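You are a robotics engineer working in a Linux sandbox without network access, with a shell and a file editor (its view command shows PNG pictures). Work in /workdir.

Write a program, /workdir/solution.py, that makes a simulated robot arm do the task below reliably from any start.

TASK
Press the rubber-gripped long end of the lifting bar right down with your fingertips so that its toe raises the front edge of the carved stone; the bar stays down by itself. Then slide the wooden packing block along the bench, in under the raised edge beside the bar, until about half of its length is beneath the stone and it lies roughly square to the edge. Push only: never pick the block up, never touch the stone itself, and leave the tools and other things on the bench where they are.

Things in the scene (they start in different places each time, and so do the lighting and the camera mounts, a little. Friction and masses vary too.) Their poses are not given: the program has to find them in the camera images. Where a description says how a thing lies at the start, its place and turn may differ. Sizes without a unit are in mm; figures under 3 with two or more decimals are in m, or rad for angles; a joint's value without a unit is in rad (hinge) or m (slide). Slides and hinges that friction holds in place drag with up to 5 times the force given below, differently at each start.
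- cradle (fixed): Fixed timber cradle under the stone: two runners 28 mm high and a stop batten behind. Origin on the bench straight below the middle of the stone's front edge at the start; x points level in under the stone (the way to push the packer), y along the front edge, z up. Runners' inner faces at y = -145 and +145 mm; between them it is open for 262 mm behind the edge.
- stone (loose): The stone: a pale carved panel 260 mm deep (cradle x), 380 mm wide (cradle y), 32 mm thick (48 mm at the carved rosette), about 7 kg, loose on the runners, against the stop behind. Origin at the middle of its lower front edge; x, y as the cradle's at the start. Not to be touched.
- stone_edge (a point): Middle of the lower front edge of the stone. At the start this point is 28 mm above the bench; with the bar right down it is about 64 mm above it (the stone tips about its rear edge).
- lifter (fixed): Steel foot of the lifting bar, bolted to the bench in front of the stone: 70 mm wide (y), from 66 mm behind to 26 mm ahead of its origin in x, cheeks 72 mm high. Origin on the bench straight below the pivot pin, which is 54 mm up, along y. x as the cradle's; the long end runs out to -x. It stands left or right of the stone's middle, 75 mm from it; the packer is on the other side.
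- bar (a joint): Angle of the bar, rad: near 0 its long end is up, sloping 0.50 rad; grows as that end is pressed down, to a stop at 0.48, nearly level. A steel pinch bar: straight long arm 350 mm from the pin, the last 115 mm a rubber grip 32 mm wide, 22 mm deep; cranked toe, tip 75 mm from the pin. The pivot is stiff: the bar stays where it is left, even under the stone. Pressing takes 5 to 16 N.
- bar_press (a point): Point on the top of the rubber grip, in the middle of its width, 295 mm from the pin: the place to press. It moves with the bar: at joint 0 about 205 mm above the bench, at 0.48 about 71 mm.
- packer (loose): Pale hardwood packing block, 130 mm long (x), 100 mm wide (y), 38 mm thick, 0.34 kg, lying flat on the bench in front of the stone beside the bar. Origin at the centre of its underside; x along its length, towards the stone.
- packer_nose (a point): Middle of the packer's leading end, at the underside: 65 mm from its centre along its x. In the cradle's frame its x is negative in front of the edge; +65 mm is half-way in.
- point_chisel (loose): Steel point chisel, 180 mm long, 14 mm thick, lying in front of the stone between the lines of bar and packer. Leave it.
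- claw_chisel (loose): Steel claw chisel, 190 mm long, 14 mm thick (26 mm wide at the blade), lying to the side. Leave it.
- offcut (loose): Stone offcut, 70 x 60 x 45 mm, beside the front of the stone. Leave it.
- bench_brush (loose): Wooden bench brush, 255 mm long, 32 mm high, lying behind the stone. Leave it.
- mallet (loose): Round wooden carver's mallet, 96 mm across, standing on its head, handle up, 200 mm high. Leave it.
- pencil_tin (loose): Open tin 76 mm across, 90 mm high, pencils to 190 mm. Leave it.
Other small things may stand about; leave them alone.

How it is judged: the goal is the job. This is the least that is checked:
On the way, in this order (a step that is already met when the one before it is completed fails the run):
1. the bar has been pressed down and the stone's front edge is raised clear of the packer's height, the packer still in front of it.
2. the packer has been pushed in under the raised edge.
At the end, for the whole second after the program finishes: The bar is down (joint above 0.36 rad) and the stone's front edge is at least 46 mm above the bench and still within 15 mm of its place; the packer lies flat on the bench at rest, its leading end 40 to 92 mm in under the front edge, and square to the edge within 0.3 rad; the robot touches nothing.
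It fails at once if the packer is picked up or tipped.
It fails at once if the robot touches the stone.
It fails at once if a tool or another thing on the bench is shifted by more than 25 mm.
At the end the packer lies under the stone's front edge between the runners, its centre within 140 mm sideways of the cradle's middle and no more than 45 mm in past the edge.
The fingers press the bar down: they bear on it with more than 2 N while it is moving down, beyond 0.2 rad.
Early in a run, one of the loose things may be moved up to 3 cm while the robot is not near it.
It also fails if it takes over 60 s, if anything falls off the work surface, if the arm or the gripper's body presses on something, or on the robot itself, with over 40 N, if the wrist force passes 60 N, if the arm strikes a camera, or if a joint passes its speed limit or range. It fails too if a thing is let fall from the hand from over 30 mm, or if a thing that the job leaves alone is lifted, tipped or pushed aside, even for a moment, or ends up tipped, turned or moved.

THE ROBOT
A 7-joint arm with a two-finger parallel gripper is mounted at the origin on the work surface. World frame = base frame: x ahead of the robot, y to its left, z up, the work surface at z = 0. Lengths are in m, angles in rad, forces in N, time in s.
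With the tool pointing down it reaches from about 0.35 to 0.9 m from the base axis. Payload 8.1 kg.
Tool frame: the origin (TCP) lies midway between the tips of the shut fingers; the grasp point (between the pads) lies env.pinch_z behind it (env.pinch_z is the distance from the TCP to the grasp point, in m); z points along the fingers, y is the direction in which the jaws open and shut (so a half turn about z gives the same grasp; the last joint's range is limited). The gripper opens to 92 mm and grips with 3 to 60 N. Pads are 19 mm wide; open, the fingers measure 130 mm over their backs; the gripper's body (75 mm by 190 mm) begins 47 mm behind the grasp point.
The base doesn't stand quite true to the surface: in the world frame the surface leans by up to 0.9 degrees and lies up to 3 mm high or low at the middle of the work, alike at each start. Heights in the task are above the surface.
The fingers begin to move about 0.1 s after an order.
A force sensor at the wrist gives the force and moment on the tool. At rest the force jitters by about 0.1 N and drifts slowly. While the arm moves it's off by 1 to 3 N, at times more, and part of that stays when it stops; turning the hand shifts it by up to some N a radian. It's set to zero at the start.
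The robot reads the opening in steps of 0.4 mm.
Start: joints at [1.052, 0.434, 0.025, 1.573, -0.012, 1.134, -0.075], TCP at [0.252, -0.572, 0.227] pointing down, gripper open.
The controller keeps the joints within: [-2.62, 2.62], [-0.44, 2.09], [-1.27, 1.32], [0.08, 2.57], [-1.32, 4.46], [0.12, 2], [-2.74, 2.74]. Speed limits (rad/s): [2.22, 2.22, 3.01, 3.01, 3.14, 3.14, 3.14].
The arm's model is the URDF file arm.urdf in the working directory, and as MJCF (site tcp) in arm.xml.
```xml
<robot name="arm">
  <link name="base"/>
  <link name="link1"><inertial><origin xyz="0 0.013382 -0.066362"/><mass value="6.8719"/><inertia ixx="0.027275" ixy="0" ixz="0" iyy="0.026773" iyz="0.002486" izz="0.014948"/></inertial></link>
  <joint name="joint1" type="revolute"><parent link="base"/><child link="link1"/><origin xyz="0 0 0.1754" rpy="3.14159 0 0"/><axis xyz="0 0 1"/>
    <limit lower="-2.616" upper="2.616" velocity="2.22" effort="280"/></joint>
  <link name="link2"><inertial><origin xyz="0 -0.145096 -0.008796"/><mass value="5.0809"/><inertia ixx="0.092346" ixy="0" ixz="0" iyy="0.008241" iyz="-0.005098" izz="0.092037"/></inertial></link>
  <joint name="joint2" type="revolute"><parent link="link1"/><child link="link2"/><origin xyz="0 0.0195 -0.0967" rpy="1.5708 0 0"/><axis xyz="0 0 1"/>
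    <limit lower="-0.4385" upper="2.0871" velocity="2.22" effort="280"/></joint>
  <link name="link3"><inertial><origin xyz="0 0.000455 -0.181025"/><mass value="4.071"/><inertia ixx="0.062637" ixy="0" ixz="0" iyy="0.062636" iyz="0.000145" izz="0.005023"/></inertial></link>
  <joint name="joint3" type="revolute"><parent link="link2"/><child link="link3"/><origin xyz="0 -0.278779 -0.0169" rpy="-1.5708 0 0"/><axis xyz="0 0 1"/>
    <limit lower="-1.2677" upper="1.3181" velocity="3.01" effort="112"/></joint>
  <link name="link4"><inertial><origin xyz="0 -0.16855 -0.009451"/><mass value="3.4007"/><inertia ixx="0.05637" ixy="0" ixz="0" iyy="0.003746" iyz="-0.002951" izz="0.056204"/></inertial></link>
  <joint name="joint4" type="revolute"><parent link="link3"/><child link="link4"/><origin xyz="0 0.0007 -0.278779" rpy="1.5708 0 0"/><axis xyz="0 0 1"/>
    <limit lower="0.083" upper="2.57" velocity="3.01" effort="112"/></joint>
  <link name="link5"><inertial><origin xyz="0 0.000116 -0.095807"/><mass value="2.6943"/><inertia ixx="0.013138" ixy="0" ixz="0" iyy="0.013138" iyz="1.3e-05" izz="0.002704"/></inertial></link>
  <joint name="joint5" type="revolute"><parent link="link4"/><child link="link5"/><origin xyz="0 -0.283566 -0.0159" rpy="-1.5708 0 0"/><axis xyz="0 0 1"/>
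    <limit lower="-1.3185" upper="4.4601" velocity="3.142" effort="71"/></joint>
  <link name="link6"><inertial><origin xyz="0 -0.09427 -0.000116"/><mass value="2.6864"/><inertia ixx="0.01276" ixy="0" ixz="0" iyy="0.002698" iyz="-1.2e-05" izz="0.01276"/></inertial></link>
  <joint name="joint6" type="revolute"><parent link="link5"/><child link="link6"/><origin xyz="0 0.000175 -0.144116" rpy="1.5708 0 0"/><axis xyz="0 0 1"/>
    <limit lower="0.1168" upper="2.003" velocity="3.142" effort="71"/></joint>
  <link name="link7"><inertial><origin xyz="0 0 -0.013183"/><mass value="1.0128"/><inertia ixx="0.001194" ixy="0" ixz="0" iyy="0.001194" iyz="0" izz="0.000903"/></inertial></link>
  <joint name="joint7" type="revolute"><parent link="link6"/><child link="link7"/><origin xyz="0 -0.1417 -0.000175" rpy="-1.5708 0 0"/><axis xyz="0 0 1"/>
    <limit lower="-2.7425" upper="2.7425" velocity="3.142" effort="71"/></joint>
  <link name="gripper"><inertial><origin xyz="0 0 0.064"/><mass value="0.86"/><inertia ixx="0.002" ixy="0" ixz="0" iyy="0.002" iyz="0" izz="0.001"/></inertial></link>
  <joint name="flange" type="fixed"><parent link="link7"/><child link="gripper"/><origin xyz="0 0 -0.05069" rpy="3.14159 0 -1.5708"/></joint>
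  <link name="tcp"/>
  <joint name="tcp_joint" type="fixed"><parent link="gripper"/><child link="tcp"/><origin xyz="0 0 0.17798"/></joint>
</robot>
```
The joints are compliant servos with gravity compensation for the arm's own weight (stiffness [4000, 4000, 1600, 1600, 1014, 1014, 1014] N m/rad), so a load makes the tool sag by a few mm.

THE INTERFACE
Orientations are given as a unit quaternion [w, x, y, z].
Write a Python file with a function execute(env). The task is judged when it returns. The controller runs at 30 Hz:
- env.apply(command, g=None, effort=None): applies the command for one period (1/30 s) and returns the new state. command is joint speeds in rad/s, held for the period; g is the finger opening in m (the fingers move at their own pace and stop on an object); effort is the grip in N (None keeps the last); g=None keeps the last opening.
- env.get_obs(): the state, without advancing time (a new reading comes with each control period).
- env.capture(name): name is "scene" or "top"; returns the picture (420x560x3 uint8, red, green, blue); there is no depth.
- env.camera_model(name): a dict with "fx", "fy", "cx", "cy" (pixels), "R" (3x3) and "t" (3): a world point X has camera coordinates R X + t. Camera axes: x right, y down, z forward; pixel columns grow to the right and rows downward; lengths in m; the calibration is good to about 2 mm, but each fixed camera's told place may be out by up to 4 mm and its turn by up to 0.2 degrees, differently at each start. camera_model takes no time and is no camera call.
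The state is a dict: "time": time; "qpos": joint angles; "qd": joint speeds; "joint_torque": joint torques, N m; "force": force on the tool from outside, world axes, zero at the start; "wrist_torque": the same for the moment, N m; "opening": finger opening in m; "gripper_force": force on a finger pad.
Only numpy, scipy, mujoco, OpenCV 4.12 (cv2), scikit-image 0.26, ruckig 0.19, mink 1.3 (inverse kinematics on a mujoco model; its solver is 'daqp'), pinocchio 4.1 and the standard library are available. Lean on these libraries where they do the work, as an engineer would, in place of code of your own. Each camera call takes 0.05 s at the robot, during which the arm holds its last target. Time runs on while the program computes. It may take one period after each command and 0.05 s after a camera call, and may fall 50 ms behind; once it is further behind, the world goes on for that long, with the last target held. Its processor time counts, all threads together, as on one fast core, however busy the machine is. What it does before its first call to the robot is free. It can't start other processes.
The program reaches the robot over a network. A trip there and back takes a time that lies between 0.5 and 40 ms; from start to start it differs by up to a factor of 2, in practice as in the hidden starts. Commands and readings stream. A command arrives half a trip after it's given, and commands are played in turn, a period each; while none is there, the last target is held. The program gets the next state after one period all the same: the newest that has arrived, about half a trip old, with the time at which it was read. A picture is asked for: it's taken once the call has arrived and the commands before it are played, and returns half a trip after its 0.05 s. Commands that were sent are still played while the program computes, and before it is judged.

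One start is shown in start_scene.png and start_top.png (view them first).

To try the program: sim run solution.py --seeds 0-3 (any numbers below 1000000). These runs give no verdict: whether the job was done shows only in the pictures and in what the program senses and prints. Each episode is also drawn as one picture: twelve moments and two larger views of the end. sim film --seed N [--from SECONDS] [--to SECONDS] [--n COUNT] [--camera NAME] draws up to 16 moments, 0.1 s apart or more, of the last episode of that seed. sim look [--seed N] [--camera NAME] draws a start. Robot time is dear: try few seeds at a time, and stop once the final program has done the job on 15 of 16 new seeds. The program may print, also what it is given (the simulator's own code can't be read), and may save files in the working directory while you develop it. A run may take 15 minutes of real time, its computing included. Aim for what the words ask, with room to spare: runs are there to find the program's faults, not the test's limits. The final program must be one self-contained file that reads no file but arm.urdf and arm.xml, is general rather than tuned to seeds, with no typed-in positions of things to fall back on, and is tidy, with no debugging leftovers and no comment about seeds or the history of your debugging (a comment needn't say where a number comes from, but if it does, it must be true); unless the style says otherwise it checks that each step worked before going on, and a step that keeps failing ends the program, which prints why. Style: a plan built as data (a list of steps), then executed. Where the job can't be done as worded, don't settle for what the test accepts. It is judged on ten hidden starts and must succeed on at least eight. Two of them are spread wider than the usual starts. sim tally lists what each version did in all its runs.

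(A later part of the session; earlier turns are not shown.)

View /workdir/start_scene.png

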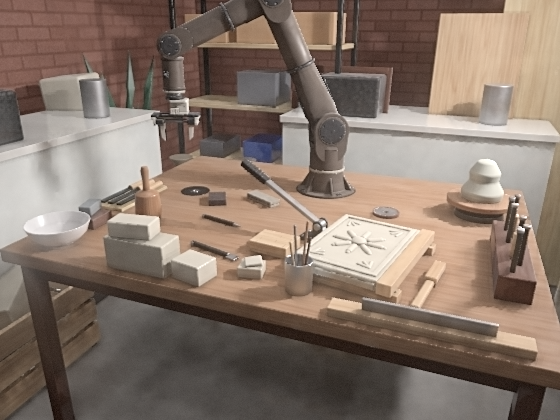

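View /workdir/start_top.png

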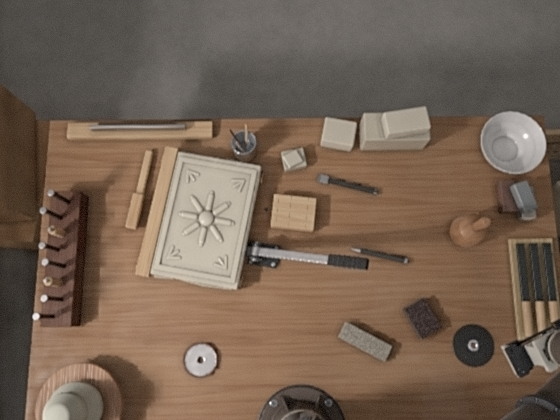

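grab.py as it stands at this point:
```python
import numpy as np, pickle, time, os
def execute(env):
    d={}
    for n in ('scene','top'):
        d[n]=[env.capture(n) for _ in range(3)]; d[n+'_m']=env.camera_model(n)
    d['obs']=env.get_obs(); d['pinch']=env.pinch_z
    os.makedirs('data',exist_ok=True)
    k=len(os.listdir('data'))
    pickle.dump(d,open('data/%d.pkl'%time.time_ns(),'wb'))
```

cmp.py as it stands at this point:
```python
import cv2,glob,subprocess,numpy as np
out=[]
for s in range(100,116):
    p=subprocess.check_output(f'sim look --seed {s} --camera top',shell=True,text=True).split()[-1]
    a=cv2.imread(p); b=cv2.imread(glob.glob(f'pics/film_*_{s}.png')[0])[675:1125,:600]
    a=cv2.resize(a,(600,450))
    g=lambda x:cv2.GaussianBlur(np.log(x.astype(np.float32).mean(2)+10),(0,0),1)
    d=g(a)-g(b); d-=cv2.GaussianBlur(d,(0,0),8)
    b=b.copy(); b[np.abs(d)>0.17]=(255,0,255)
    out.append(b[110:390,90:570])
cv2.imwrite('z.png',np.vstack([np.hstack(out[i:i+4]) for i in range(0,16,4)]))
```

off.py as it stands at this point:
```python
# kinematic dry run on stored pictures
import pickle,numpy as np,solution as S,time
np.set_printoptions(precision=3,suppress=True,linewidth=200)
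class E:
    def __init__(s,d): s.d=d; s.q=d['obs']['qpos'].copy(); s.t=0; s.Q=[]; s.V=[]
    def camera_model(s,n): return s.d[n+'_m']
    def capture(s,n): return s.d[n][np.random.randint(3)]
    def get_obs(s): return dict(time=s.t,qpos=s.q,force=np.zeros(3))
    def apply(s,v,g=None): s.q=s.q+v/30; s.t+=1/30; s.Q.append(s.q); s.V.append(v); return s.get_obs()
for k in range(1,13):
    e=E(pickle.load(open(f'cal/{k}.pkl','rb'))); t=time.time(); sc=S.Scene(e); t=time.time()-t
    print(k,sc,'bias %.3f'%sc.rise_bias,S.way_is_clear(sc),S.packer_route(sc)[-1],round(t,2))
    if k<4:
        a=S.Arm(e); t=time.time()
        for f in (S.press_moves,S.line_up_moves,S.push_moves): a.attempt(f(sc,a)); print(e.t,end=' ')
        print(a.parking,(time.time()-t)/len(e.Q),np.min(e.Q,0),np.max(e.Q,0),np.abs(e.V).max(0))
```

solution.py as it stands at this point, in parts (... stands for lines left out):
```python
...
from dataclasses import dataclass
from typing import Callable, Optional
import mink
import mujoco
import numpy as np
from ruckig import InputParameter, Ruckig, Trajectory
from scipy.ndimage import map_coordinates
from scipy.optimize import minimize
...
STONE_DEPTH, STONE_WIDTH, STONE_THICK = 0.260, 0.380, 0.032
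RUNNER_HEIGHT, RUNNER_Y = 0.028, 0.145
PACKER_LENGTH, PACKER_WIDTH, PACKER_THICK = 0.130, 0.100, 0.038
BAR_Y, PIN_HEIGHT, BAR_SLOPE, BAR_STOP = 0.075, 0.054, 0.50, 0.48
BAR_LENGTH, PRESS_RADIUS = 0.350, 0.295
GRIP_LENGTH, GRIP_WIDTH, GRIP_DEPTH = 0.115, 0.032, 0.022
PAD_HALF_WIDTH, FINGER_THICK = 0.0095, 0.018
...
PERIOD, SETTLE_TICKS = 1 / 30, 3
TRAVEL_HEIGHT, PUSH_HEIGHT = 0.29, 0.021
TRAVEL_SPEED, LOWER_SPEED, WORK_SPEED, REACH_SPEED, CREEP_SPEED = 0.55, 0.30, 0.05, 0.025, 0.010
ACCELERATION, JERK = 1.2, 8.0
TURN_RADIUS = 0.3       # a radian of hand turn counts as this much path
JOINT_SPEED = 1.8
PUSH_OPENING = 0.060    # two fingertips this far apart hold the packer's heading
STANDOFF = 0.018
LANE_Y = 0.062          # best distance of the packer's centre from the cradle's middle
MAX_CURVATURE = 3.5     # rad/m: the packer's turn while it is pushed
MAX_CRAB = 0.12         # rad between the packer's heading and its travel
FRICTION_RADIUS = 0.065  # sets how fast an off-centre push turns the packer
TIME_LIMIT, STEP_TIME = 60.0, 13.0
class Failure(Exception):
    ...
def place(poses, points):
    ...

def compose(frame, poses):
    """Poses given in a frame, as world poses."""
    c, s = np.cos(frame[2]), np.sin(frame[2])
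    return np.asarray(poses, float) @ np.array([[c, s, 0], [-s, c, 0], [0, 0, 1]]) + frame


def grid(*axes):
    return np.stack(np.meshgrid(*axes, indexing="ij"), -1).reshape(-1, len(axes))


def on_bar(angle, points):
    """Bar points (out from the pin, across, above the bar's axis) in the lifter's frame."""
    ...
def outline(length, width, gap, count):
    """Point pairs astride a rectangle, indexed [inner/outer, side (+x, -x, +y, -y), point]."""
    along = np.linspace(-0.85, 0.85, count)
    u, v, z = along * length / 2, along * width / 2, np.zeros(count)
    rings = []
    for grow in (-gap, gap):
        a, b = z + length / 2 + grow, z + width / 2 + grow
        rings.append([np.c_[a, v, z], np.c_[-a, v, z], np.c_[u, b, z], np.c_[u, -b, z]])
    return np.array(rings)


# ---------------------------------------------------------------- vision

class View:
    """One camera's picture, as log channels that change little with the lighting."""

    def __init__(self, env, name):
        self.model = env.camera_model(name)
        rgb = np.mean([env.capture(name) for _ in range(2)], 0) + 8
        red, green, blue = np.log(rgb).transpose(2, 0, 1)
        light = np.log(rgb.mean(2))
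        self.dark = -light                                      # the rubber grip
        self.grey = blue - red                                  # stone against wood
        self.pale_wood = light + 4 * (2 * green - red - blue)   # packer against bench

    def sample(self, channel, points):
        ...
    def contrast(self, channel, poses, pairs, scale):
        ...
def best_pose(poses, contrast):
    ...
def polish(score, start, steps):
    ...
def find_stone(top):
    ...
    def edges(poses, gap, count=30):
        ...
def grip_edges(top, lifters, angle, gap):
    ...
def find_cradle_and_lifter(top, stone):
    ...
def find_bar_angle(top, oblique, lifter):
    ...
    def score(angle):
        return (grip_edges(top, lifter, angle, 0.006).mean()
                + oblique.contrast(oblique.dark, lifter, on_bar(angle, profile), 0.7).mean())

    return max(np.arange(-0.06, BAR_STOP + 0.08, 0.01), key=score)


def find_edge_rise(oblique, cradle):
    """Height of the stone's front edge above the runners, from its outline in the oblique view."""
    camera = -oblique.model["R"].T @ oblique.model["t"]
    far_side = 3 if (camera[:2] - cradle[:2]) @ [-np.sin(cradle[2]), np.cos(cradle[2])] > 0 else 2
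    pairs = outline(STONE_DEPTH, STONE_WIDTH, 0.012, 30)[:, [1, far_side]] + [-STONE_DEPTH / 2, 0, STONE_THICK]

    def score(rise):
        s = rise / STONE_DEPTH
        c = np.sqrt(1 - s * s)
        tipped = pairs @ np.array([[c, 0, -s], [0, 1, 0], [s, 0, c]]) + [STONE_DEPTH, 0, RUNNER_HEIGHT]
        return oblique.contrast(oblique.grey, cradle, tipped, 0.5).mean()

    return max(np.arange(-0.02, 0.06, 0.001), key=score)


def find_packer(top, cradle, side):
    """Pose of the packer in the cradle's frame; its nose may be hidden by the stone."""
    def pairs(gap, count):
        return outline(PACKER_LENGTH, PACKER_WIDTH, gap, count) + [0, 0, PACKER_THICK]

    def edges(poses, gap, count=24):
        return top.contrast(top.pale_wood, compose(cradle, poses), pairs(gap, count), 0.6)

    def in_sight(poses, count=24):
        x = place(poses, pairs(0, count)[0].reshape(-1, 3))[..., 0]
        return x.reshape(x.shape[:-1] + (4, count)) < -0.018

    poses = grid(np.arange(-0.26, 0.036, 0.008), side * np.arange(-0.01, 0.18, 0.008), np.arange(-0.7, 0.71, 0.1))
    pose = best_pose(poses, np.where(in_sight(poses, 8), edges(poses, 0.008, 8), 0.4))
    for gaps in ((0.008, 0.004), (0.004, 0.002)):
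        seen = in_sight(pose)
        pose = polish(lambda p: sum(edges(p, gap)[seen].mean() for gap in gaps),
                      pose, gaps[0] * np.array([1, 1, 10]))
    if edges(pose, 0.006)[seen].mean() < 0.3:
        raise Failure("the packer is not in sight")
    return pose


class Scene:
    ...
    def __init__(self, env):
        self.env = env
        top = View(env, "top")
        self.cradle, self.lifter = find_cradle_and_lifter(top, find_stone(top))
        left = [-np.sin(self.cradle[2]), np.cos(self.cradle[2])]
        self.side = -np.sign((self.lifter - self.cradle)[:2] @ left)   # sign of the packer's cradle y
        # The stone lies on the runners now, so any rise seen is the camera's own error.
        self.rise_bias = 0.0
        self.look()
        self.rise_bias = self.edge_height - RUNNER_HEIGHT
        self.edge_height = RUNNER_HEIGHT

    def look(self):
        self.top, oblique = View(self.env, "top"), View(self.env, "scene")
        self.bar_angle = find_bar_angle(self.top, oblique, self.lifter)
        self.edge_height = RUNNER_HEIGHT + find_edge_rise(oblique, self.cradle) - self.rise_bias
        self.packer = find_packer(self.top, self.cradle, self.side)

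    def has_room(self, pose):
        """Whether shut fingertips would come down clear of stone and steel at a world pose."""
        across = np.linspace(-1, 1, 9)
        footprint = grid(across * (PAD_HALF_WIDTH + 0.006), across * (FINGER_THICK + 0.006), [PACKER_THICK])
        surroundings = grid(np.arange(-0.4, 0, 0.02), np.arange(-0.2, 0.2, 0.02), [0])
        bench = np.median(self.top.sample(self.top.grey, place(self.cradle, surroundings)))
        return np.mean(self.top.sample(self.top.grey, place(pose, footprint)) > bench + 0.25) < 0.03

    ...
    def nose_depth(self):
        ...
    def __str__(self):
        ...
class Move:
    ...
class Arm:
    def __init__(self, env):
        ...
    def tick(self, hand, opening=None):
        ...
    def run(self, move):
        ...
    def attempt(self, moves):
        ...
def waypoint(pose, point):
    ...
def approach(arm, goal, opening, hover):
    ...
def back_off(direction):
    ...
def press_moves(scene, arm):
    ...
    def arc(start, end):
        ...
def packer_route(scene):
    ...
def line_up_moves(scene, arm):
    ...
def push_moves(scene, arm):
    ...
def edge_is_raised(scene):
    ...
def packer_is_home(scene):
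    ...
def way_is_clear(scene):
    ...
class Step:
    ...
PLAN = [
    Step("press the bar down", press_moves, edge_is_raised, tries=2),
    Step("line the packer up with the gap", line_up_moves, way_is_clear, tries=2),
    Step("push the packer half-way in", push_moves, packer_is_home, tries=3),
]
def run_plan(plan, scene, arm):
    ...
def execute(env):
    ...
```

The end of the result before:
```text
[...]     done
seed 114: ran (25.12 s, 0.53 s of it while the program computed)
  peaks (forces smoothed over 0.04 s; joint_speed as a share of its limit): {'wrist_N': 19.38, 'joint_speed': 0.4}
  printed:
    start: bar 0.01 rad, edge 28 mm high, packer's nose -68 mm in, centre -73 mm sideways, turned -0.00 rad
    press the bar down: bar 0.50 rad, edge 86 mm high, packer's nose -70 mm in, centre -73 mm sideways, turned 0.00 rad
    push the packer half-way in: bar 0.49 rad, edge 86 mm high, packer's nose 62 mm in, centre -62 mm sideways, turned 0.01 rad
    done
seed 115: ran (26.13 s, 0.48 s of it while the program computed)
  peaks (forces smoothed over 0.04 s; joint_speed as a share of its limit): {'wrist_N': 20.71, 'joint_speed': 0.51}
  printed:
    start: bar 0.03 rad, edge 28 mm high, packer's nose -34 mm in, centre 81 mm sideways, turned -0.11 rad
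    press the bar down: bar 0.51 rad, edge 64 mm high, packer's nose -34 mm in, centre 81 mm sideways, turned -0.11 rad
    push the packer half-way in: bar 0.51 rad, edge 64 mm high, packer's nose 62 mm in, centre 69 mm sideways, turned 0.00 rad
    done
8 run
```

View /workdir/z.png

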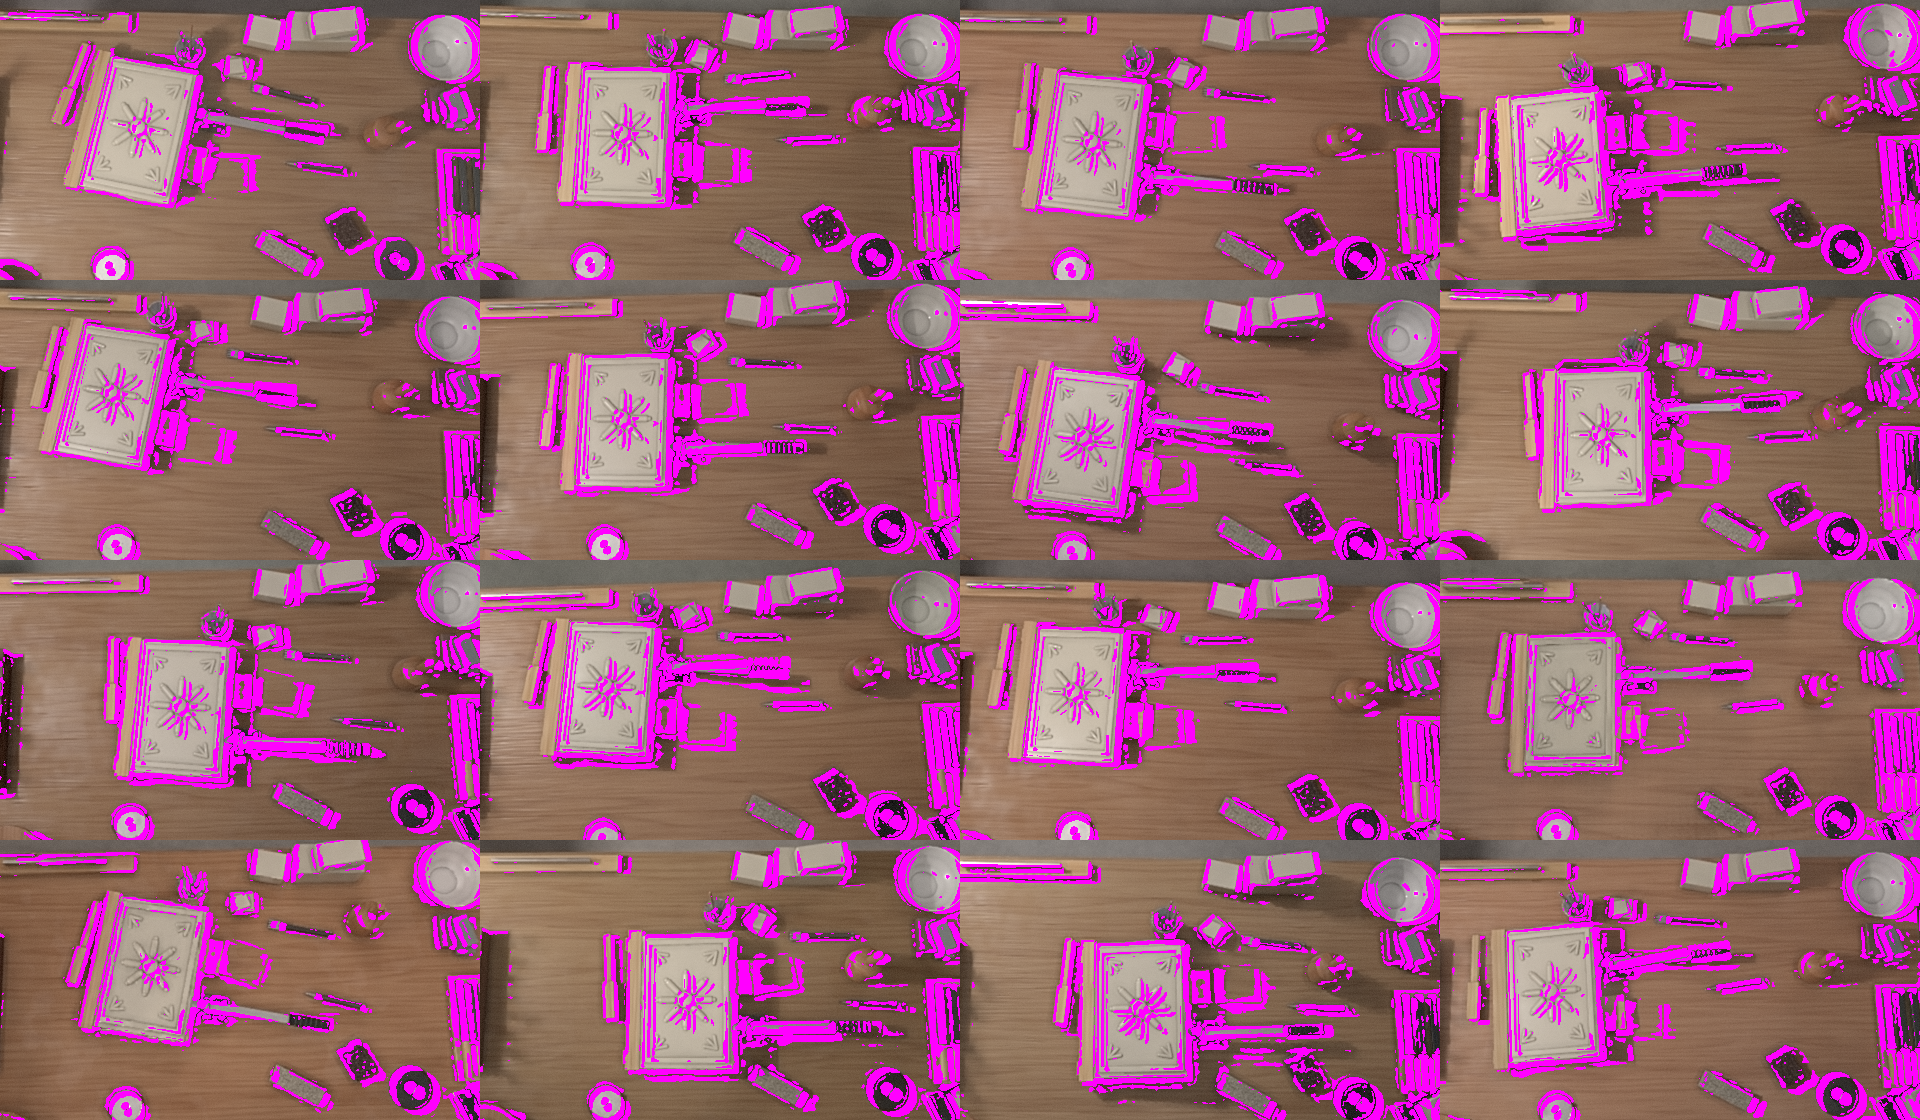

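```bash
cd /workdir; python3 - <<'E'
s=open('cmp.py').read()
s=s.replace("    d=g(a)-g(b)","""    W=np.eye(3,dtype=np.float32)
    for sg in (4,1):
        W=cv2.findTransformECC(cv2.GaussianBlur(g(b),(0,0),sg),cv2.GaussianBlur(g(a),(0,0),sg),W,cv2.MOTION_HOMOGRAPHY,(3,60,1e-6))[1]
    a=cv2.warpPerspective(a,W,(600,450),flags=cv2.WARP_INVERSE_MAP|1)
    d=g(a)-g(b)""")
open('cmp.py','w').write(s)
E
python3 cmp.py
for s in 109 114; do rm -rf data; sim run grab.py --seeds $s-$s >/dev/null; mv data/*.pkl cal/$s.pkl; done
cat > e.py <<'E'
import pickle,numpy as np,solution as S,cv2
class E:
    def __init__(s,d): s.d=d
    def camera_model(s,n): return s.d[n+'_m']
    def capture(s,n): return s.d[n][np.random.randint(3)]
out=[]
for k in (109,114,4,12):
    e=E(pickle.load(open(f'cal/{k}.pkl','rb'))); sc=S.Scene(e); v=S.View(e,'scene'); print(k,sc.rise_bias)
    m=v.model; P=S.place(sc.cradle,[[0,.19,.06],[0,-.19,.06],[.26,-.19,.06],[.26,.19,.06]])@m['R'].T+m['t']
    u=np.c_[m['fx']*P[:,0]/P[:,2]+m['cx'],m['fy']*P[:,1]/P[:,2]+m['cy']]*4+1.5
    row=[]
    for im in (e.d['scene'][0][...,::-1],np.dstack([np.clip((v.grey+1)*230,0,255).astype(np.uint8)]*3)):
        im=cv2.resize(im,None,fx=4,fy=4,interpolation=cv2.INTER_CUBIC); cv2.polylines(im,[u.astype(np.int32)],True,(0,255,0),1)
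        c=u.mean(0).astype(int); row.append(im[c[1]-180:c[1]+180,c[0]-380:c[0]+320])
    out.append(np.hstack(row))
cv2.imwrite('e.png',np.vstack(out))
E
python3 e.py
```

View /workdir/z.png

View /workdir/e.png

```text
109 -0.02
114 -0.014999999999999996
4 0.010000000000000026
12 -0.00799999999999999
```

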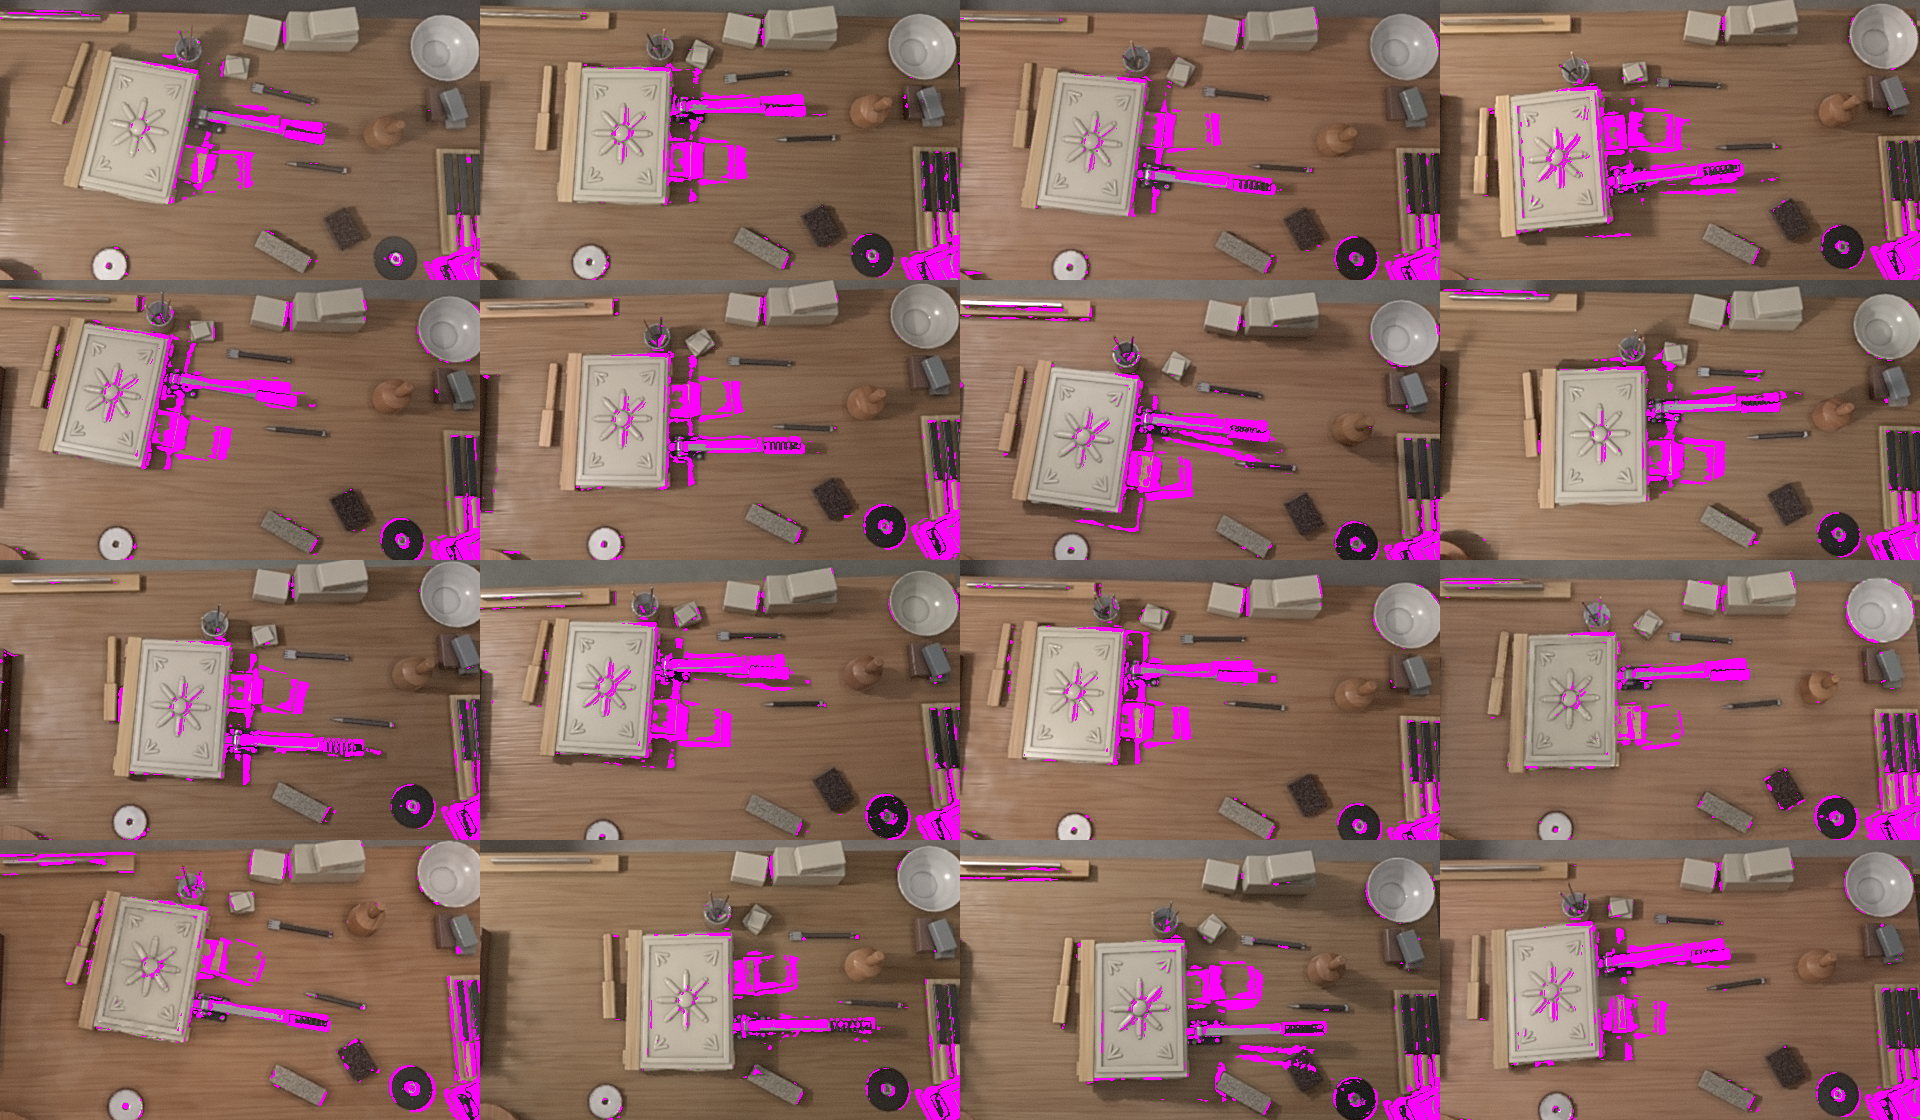

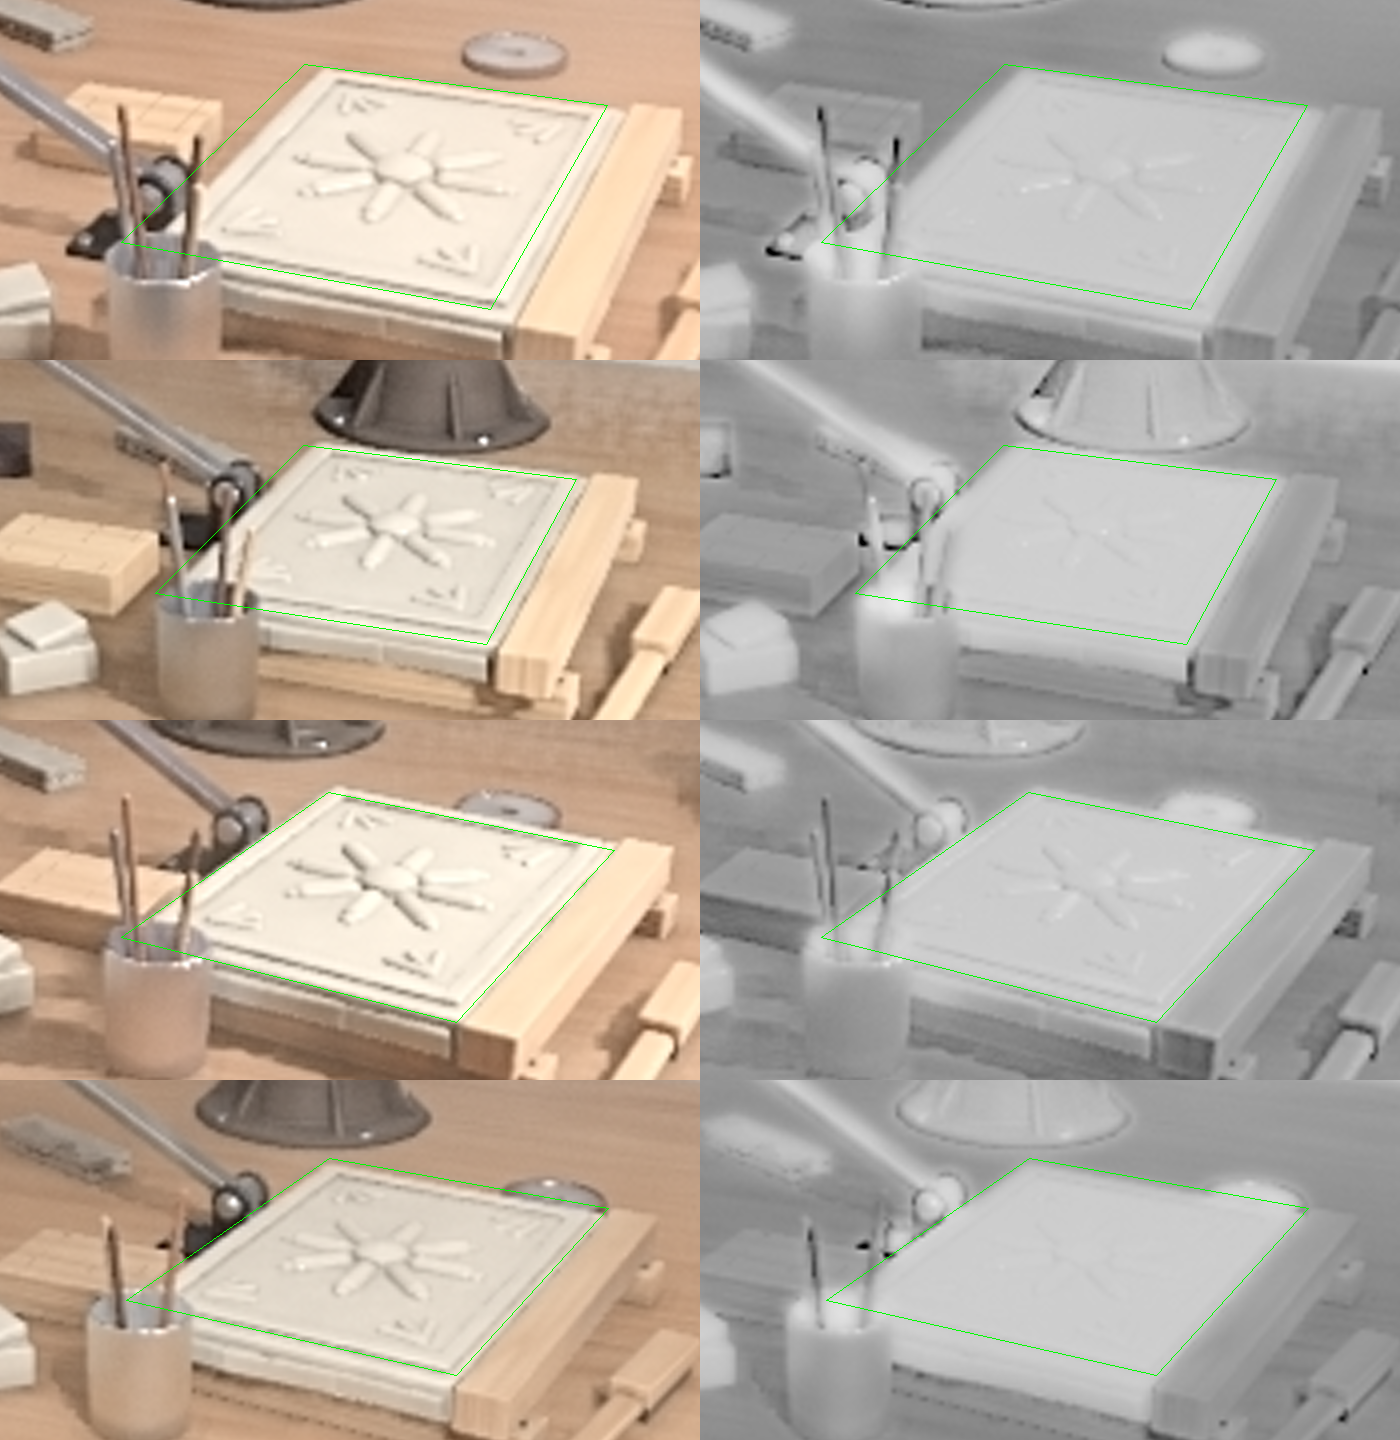

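```bash
cd /workdir; python3 - <<'E'
s=open('solution.py').read()
s=s.replace('''    """One camera's picture, as log channels that change little with the lighting."""

    def __init__(self, env, name):
        self.model = env.camera_model(name)
''','''    """One camera's picture, as log channels that change little with the lighting.
    `shift` (columns, rows) corrects the camera's calibration."""

    def __init__(self, env, name, shift=(0, 0)):
        self.model, self.shift = env.camera_model(name), shift
''')
s=s.replace('+ m["cx"]\n','+ m["cx"] + self.shift[0]\n').replace('+ m["cy"]\n','+ m["cy"] + self.shift[1]\n')
a=s.index("def find_edge_rise"); b=s.index("def find_packer")
s=s[:a]+'''def stone_match(oblique, cradle, rise):
    """How well the stone's top shows in the oblique view with its front edge up by `rise`."""
    camera = -oblique.model["R"].T @ oblique.model["t"]
    far_side = 3 if offset_left(cradle, camera) > 0 else 2
    s = rise / STONE_DEPTH
    c = np.sqrt(1 - s * s)
    score = 0.0
    for gap in (0.008, 0.016):
        pairs = outline(STONE_DEPTH, STONE_WIDTH, gap, 30)[:, [0, 1, far_side]] + [-STONE_DEPTH / 2, 0, STONE_THICK]
        tipped = pairs @ np.array([[c, 0, -s], [0, 1, 0], [s, 0, c]]) + [STONE_DEPTH, 0, RUNNER_HEIGHT]
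        score += oblique.contrast(oblique.grey, cradle, tipped, 0.5).mean()
    return score


def find_oblique_shift(oblique, cradle):
    """The shift that makes the oblique view agree with the top view about the lying stone."""
    def score(shift):
        oblique.shift = shift
        return stone_match(oblique, cradle, 0.0)

    return max(grid(np.arange(-7, 7.1, 0.5), np.arange(-5, 5.1, 0.5)), key=score)


def find_edge_height(oblique, cradle):
    return RUNNER_HEIGHT + max(np.arange(-0.01, 0.06, 0.001), key=lambda rise: stone_match(oblique, cradle, rise))


'''+s[b:]
a=s.index("        left = [-np.sin"); b=s.index("    def has_room")
s=s[:a]+'''        self.side = -np.sign(offset_left(self.cradle, self.lifter))   # sign of the packer's cradle y
        self.oblique_shift = find_oblique_shift(View(env, "scene"), self.cradle)
        self.look()

    def look(self):
        self.top, oblique = View(self.env, "top"), View(self.env, "scene", self.oblique_shift)
        self.bar_angle = find_bar_angle(self.top, oblique, self.lifter)
        self.edge_height = find_edge_height(oblique, self.cradle)
        self.packer = find_packer(self.top, self.cradle, self.side)

'''+s[b:]
s=s.replace('''def grid(*axes)''','''def offset_left(frame, point):
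    """A world point's y in a frame."""
    return (point[:2] - frame[:2]) @ [-np.sin(frame[2]), np.cos(frame[2])]


def grid(*axes)''')
open('solution.py','w').write(s)
E
cat > e2.py <<'E'
import pickle,numpy as np,solution as S,glob,time
class E:
    def __init__(s,p): s.p=p; s.k=0
    def camera_model(s,n): return [m for a,_,m in s.p if a==n][0]
    def capture(s,n):
        L=[i for a,i,_ in s.p if a==n]; L=L[2:] if n=='top' else L
        return L[2*s.k+np.random.randint(2)]
for f in sorted(glob.glob('logs/*')):
    e=E(pickle.load(open(f,'rb'))['pics']); t=time.time(); sc=S.Scene(e); r=[(sc.bar_angle,sc.edge_height)]; t=time.time()-t
    for e.k in (1,2): sc.look(); r.append((sc.bar_angle,sc.edge_height))
    print(sc.oblique_shift,np.round(r,3).tolist(),round(t,2))
class C:
    def __init__(s,d): s.d=d
    def camera_model(s,n): return s.d[n+'_m']
    def capture(s,n): return s.d[n][np.random.randint(3)]
for f in sorted(glob.glob('cal/*')):
    sc=S.Scene(C(pickle.load(open(f,'rb')))); print(f,sc.oblique_shift,round(sc.bar_angle,2),round(sc.edge_height,3))
E
python3 e2.py
```

```text
[-0.5  1.5] [[0.04, 0.028], [0.51, 0.064], [0.51, 0.064]] 0.81
[ 2.5 -2. ] [[0.05, 0.027], [0.51, 0.062], [0.51, 0.062]] 0.69
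[ 3.  -0.5] [[0.03, 0.028], [0.52, 0.063], [0.52, 0.064]] 0.62
[2.5 0. ] [[0.07, 0.026], [0.51, 0.062], [0.51, 0.062]] 0.59
[ 1.  -0.5] [[0.03, 0.028], [0.52, 0.063], [0.52, 0.063]] 0.55
[ 0.5 -0.5] [[0.08, 0.028], [0.51, 0.065], [0.51, 0.065]] 0.75
[ 1.  -0.5] [[0.03, 0.028], [0.52, 0.063], [0.52, 0.063]] 0.61
[-0.5  0. ] [[0.04, 0.028], [0.5, 0.064], [0.5, 0.063]] 0.69
cal/1.pkl [-0.5  1.5] 0.04 0.029
cal/10.pkl [2.  0.5] 0.05 0.028
cal/109.pkl [6. 1.] 0.03 0.028
cal/11.pkl [-0.5  0. ] 0.04 0.028
cal/114.pkl [ 3.5 -1. ] 0.04 0.027
cal/12.pkl [0.5 1. ] 0.04 0.028
cal/2.pkl [ 3.  -0.5] 0.03 0.029
cal/3.pkl [2.5 0. ] 0.07 0.026
cal/4.pkl [ 2.5 -2. ] 0.05 0.027
cal/5.pkl [ 1.  -0.5] 0.03 0.028
cal/6.pkl [ 0.5 -0.5] 0.08 0.028
cal/7.pkl [ 3.  -0.5] 0.04 0.028
cal/8.pkl [2.  0.5] 0.03 0.026
cal/9.pkl [ 1.5 -0.5] 0.04 0.029
```

```bash
cd /workdir; sed -i 's/np.arange(-7, 7.1, 0.5)/np.arange(-9, 9.1, 0.5)/' solution.py; sim run solution.py --seeds 200-207 | grep -v drawn
```

```text
seed 200: ran (27.1 s, 0.82 s of it while the program computed)
  peaks (forces smoothed over 0.04 s; joint_speed as a share of its limit): {'wrist_N': 22.19, 'joint_speed': 0.49}
  printed:
    start: bar 0.02 rad, edge 28 mm high, packer's nose -53 mm in, centre 70 mm sideways, turned -0.18 rad
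    press the bar down: bar 0.52 rad, edge 62 mm high, packer's nose -53 mm in, centre 70 mm sideways, turned -0.18 rad
    push the packer half-way in: bar 0.52 rad, edge 62 mm high, packer's nose 60 mm in, centre 64 mm sideways, turned 0.01 rad
    done
seed 201: ran (26.69 s, 0.88 s of it while the program computed)
  peaks (forces smoothed over 0.04 s; joint_speed as a share of its limit): {'wrist_N': 21.14, 'joint_speed': 0.47}
  printed:
    start: bar 0.04 rad, edge 30 mm high, packer's nose -61 mm in, centre -82 mm sideways, turned -0.18 rad
    press the bar down: bar 0.50 rad, edge 63 mm high, packer's nose -60 mm in, centre -82 mm sideways, turned -0.18 rad
    push the packer half-way in: bar 0.50 rad, edge 63 mm high, packer's nose 69 mm in, centre -72 mm sideways, turned -0.01 rad
    done
seed 202: ran (26.86 s, 0.88 s of it while the program computed)
  peaks (forces smoothed over 0.04 s; joint_speed as a share of its limit): {'wrist_N': 19.69, 'joint_speed': 0.52}
  printed:
    start: bar 0.03 rad, edge 29 mm high, packer's nose -53 mm in, centre 85 mm sideways, turned -0.15 rad
    press the bar down: bar 0.51 rad, edge 63 mm high, packer's nose -53 mm in, centre 85 mm sideways, turned -0.15 rad
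    push the packer half-way in: bar 0.51 rad, edge 63 mm high, packer's nose 67 mm in, centre 67 mm sideways, turned 0.01 rad
    done
seed 203: ran (26.22 s, 0.78 s of it while the program computed)
  peaks (forces smoothed over 0.04 s; joint_speed as a share of its limit): {'wrist_N': 22.13, 'joint_speed': 0.44}
  printed:
    start: bar 0.05 rad, edge 28 mm high, packer's nose -71 mm in, centre -74 mm sideways, turned 0.10 rad
    press the bar down: bar 0.50 rad, edge 65 mm high, packer's nose -71 mm in, centre -74 mm sideways, turned 0.10 rad
    push the packer half-way in: bar 0.50 rad, edge 65 mm high, packer's nose 73 mm in, centre -61 mm sideways, turned 0.01 rad
    done
seed 204: ran (25.87 s, 0.75 s of it while the program computed)
  peaks (forces smoothed over 0.04 s; joint_speed as a share of its limit): {'wrist_N': 25.62, 'joint_speed': 0.44}
  printed:
    start: bar 0.05 rad, edge 29 mm high, packer's nose -64 mm in, centre -73 mm sideways, turned -0.01 rad
    press the bar down: bar 0.50 rad, edge 65 mm high, packer's nose -64 mm in, centre -73 mm sideways, turned -0.00 rad
    push the packer half-way in: bar 0.50 rad, edge 65 mm high, packer's nose 66 mm in, centre -64 mm sideways, turned -0.00 rad
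    done
seed 205: ran (26.46 s, 0.74 s of it while the program computed)
  peaks (forces smoothed over 0.04 s; joint_speed as a share of its limit): {'wrist_N': 20.93, 'joint_speed': 0.47}
  printed:
    start: bar 0.04 rad, edge 27 mm high, packer's nose -61 mm in, centre -66 mm sideways, turned -0.13 rad
    press the bar down: bar 0.51 rad, edge 64 mm high, packer's nose -62 mm in, centre -66 mm sideways, turned -0.13 rad
    push the packer half-way in: bar 0.51 rad, edge 64 mm high, packer's nose 68 mm in, centre -62 mm sideways, turned 0.01 rad
    done
seed 206: ran (25.76 s, 0.74 s of it while the program computed)
  peaks (forces smoothed over 0.04 s; joint_speed as a share of its limit): {'wrist_N': 24.75, 'joint_speed': 0.44}
  printed:
    start: bar 0.04 rad, edge 29 mm high, packer's nose -47 mm in, centre -74 mm sideways, turned 0.03 rad
    press the bar down: bar 0.50 rad, edge 64 mm high, packer's nose -47 mm in, centre -75 mm sideways, turned 0.03 rad
    push the packer half-way in: bar 0.50 rad, edge 64 mm high, packer's nose 66 mm in, centre -63 mm sideways, turned 0.00 rad
    done
seed 207: ran (25.17 s, 0.65 s of it while the program computed)
  peaks (forces smoothed over 0.04 s; joint_speed as a share of its limit): {'wrist_N': 21.74, 'joint_speed': 0.4}
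  printed:
    start: bar 0.04 rad, edge 27 mm high, packer's nose -41 mm in, centre -75 mm sideways, turned -0.08 rad
    press the bar down: bar 0.51 rad, edge 62 mm high, packer's nose -41 mm in, centre -75 mm sideways, turned -0.08 rad
    push the packer half-way in: bar 0.51 rad, edge 63 mm high, packer's nose 69 mm in, centre -64 mm sideways, turned -0.01 rad
    done
8 run
```

```bash
cd /workdir; sim run solution.py --seeds 208-215 | grep -v drawn; sed -i 's/range(100,116)/range(200,216)/' cmp.py; python3 cmp.py; sim tally | tail -30
```

View /workdir/z.png

```text
seed 208: ran (27.17 s, 0.88 s of it while the program computed)
  peaks (forces smoothed over 0.04 s; joint_speed as a share of its limit): {'wrist_N': 20.75, 'joint_speed': 0.5}
  printed:
    start: bar 0.04 rad, edge 29 mm high, packer's nose -63 mm in, centre 61 mm sideways, turned -0.19 rad
    press the bar down: bar 0.51 rad, edge 65 mm high, packer's nose -63 mm in, centre 61 mm sideways, turned -0.19 rad
    push the packer half-way in: bar 0.51 rad, edge 65 mm high, packer's nose 66 mm in, centre 61 mm sideways, turned 0.01 rad
    done
seed 209: ran (26.2 s, 0.85 s of it while the program computed)
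  peaks (forces smoothed over 0.04 s; joint_speed as a share of its limit): {'wrist_N': 20.16, 'joint_speed': 0.51}
  printed:
    start: bar 0.05 rad, edge 29 mm high, packer's nose -69 mm in, centre 64 mm sideways, turned -0.15 rad
    press the bar down: bar 0.53 rad, edge 64 mm high, packer's nose -69 mm in, centre 65 mm sideways, turned -0.14 rad
    push the packer half-way in: bar 0.52 rad, edge 65 mm high, packer's nose 63 mm in, centre 63 mm sideways, turned 0.01 rad
    done
seed 210: ran (27.1 s, 0.78 s of it while the program computed)
  peaks (forces smoothed over 0.04 s; joint_speed as a share of its limit): {'wrist_N': 20.29, 'joint_speed': 0.56}
  printed:
    start: bar 0.04 rad, edge 29 mm high, packer's nose -57 mm in, centre 79 mm sideways, turned 0.19 rad
    press the bar down: bar 0.52 rad, edge 62 mm high, packer's nose -56 mm in, centre 79 mm sideways, turned 0.19 rad
    push the packer half-way in: bar 0.52 rad, edge 62 mm high, packer's nose 59 mm in, centre 68 mm sideways, turned -0.01 rad
    done
seed 211: ran (26.0 s, 0.85 s of it while the program computed)
  peaks (forces smoothed over 0.04 s; joint_speed as a share of its limit): {'wrist_N': 19.36, 'joint_speed': 0.46}
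  printed:
    start: bar 0.04 rad, edge 29 mm high, packer's nose -30 mm in, centre -76 mm sideways, turned -0.16 rad
    press the bar down: bar 0.50 rad, edge 63 mm high, packer's nose -30 mm in, centre -76 mm sideways, turned -0.17 rad
    push the packer half-way in: bar 0.50 rad, edge 63 mm high, packer's nose 63 mm in, centre -68 mm sideways, turned -0.00 rad
    done
seed 212: ran (26.4 s, 0.75 s of it while the program computed)
  peaks (forces smoothed over 0.04 s; joint_speed as a share of its limit): {'wrist_N': 21.44, 'joint_speed': 0.46}
  printed:
    start: bar 0.02 rad, edge 28 mm high, packer's nose -37 mm in, centre 81 mm sideways, turned -0.07 rad
    press the bar down: bar 0.51 rad, edge 65 mm high, packer's nose -37 mm in, centre 81 mm sideways, turned -0.08 rad
    push the packer half-way in: bar 0.51 rad, edge 64 mm high, packer's nose 64 mm in, centre 67 mm sideways, turned -0.00 rad
    done
seed 213: ran (26.05 s, 0.67 s of it while the program computed)
  peaks (forces smoothed over 0.04 s; joint_speed as a share of its limit): {'wrist_N': 22.18, 'joint_speed': 0.45}
  printed:
    start: bar 0.03 rad, edge 28 mm high, packer's nose -60 mm in, centre -75 mm sideways, turned -0.04 rad
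    press the bar down: bar 0.50 rad, edge 63 mm high, packer's nose -59 mm in, centre -75 mm sideways, turned -0.04 rad
    push the packer half-way in: bar 0.50 rad, edge 63 mm high, packer's nose 69 mm in, centre -64 mm sideways, turned 0.01 rad
    done
seed 214: ran (26.71 s, 0.76 s of it while the program computed)
  peaks (forces smoothed over 0.04 s; joint_speed as a share of its limit): {'wrist_N': 18.8, 'joint_speed': 0.43}
  printed:
    start: bar 0.04 rad, edge 29 mm high, packer's nose -58 mm in, centre -74 mm sideways, turned 0.02 rad
    press the bar down: bar 0.51 rad, edge 63 mm high, packer's nose -58 mm in, centre -74 mm sideways, turned 0.03 rad
    push the packer half-way in: bar 0.51 rad, edge 63 mm high, packer's nose 66 mm in, centre -64 mm sideways, turned -0.00 rad
    done
seed 215: ran (26.17 s, 0.68 s of it while the program computed)
  peaks (forces smoothed over 0.04 s; joint_speed as a share of its limit): {'wrist_N': 19.58, 'joint_speed': 0.43}
  printed:
    start: bar 0.04 rad, edge 27 mm high, packer's nose -45 mm in, centre -69 mm sideways, turned -0.04 rad
    press the bar down: bar 0.51 rad, edge 60 mm high, packer's nose -45 mm in, centre -69 mm sideways, turned -0.04 rad
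    push the packer half-way in: bar 0.51 rad, edge 62 mm high, packer's nose 70 mm in, centre -63 mm sideways, turned 0.01 rad
    done
8 run
version 1, grab.py: 1 runs, on seeds 0; peak wrist force 0 N, highest fall 0 mm, largest shift of a thing to be left alone 0 mm
version 2, grab.py: 14 runs, on seeds 1-12,109,114; peak wrist force 0 N, highest fall 0 mm, largest shift of a thing to be left alone 0 mm
version 3, dev.py: 1 runs, on seeds 1; peak wrist force 22 N, highest fall 0 mm, largest shift of a thing to be left alone 0 mm
version 4, dev.py: 5 runs, on seeds 2-6; peak wrist force 25 N, highest fall 0 mm, largest shift of a thing to be left alone 0 mm
version 5, dev_shove.py: 2 runs, on seeds 5,11; peak wrist force 24 N, highest fall 0 mm, largest shift of a thing to be left alone 0 mm
version 6, solution.py: 16 runs, on seeds 100-115; peak wrist force 23 N, highest fall 0 mm, largest shift of a thing to be left alone 0 mm
version 7, solution.py as it stands: 16 runs, on seeds 200-215; peak wrist force 26 N, highest fall 0 mm, largest shift of a thing to be left alone 0 mm
```

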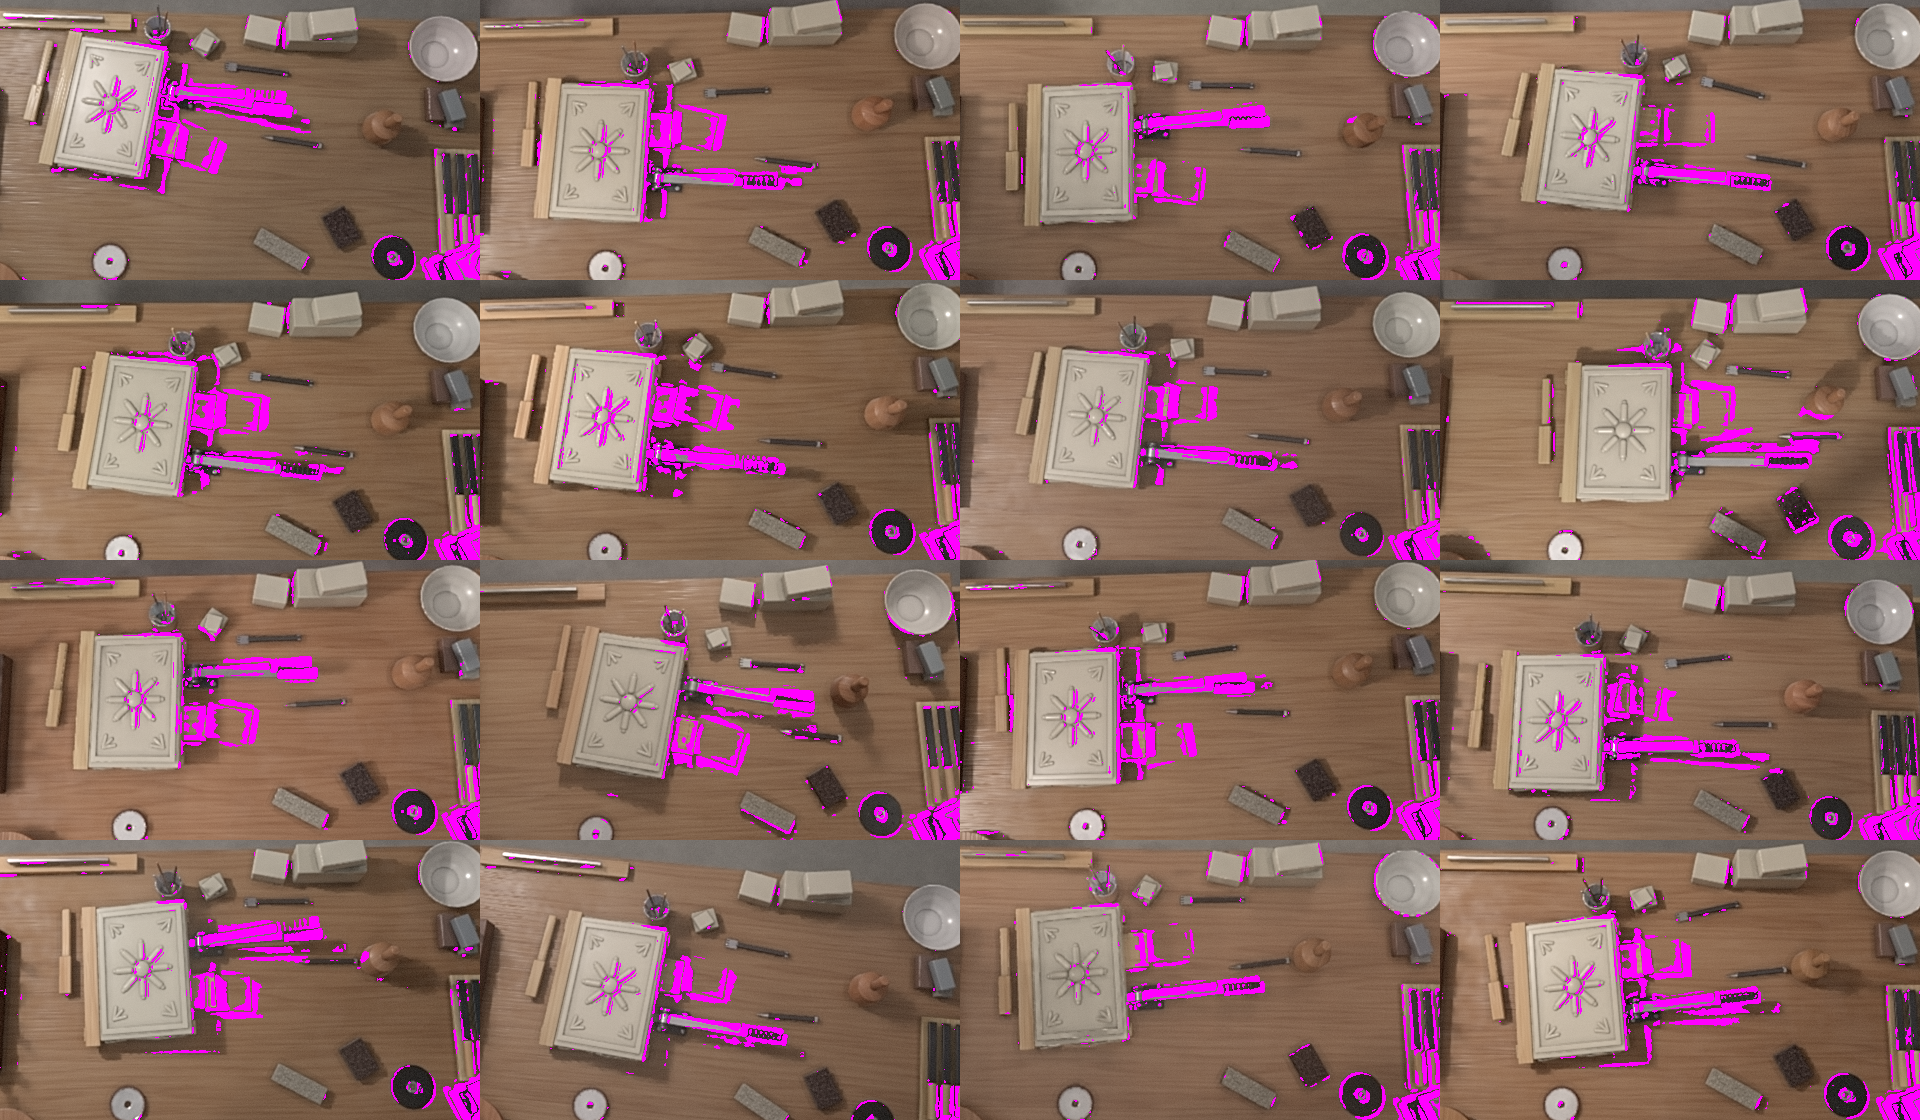

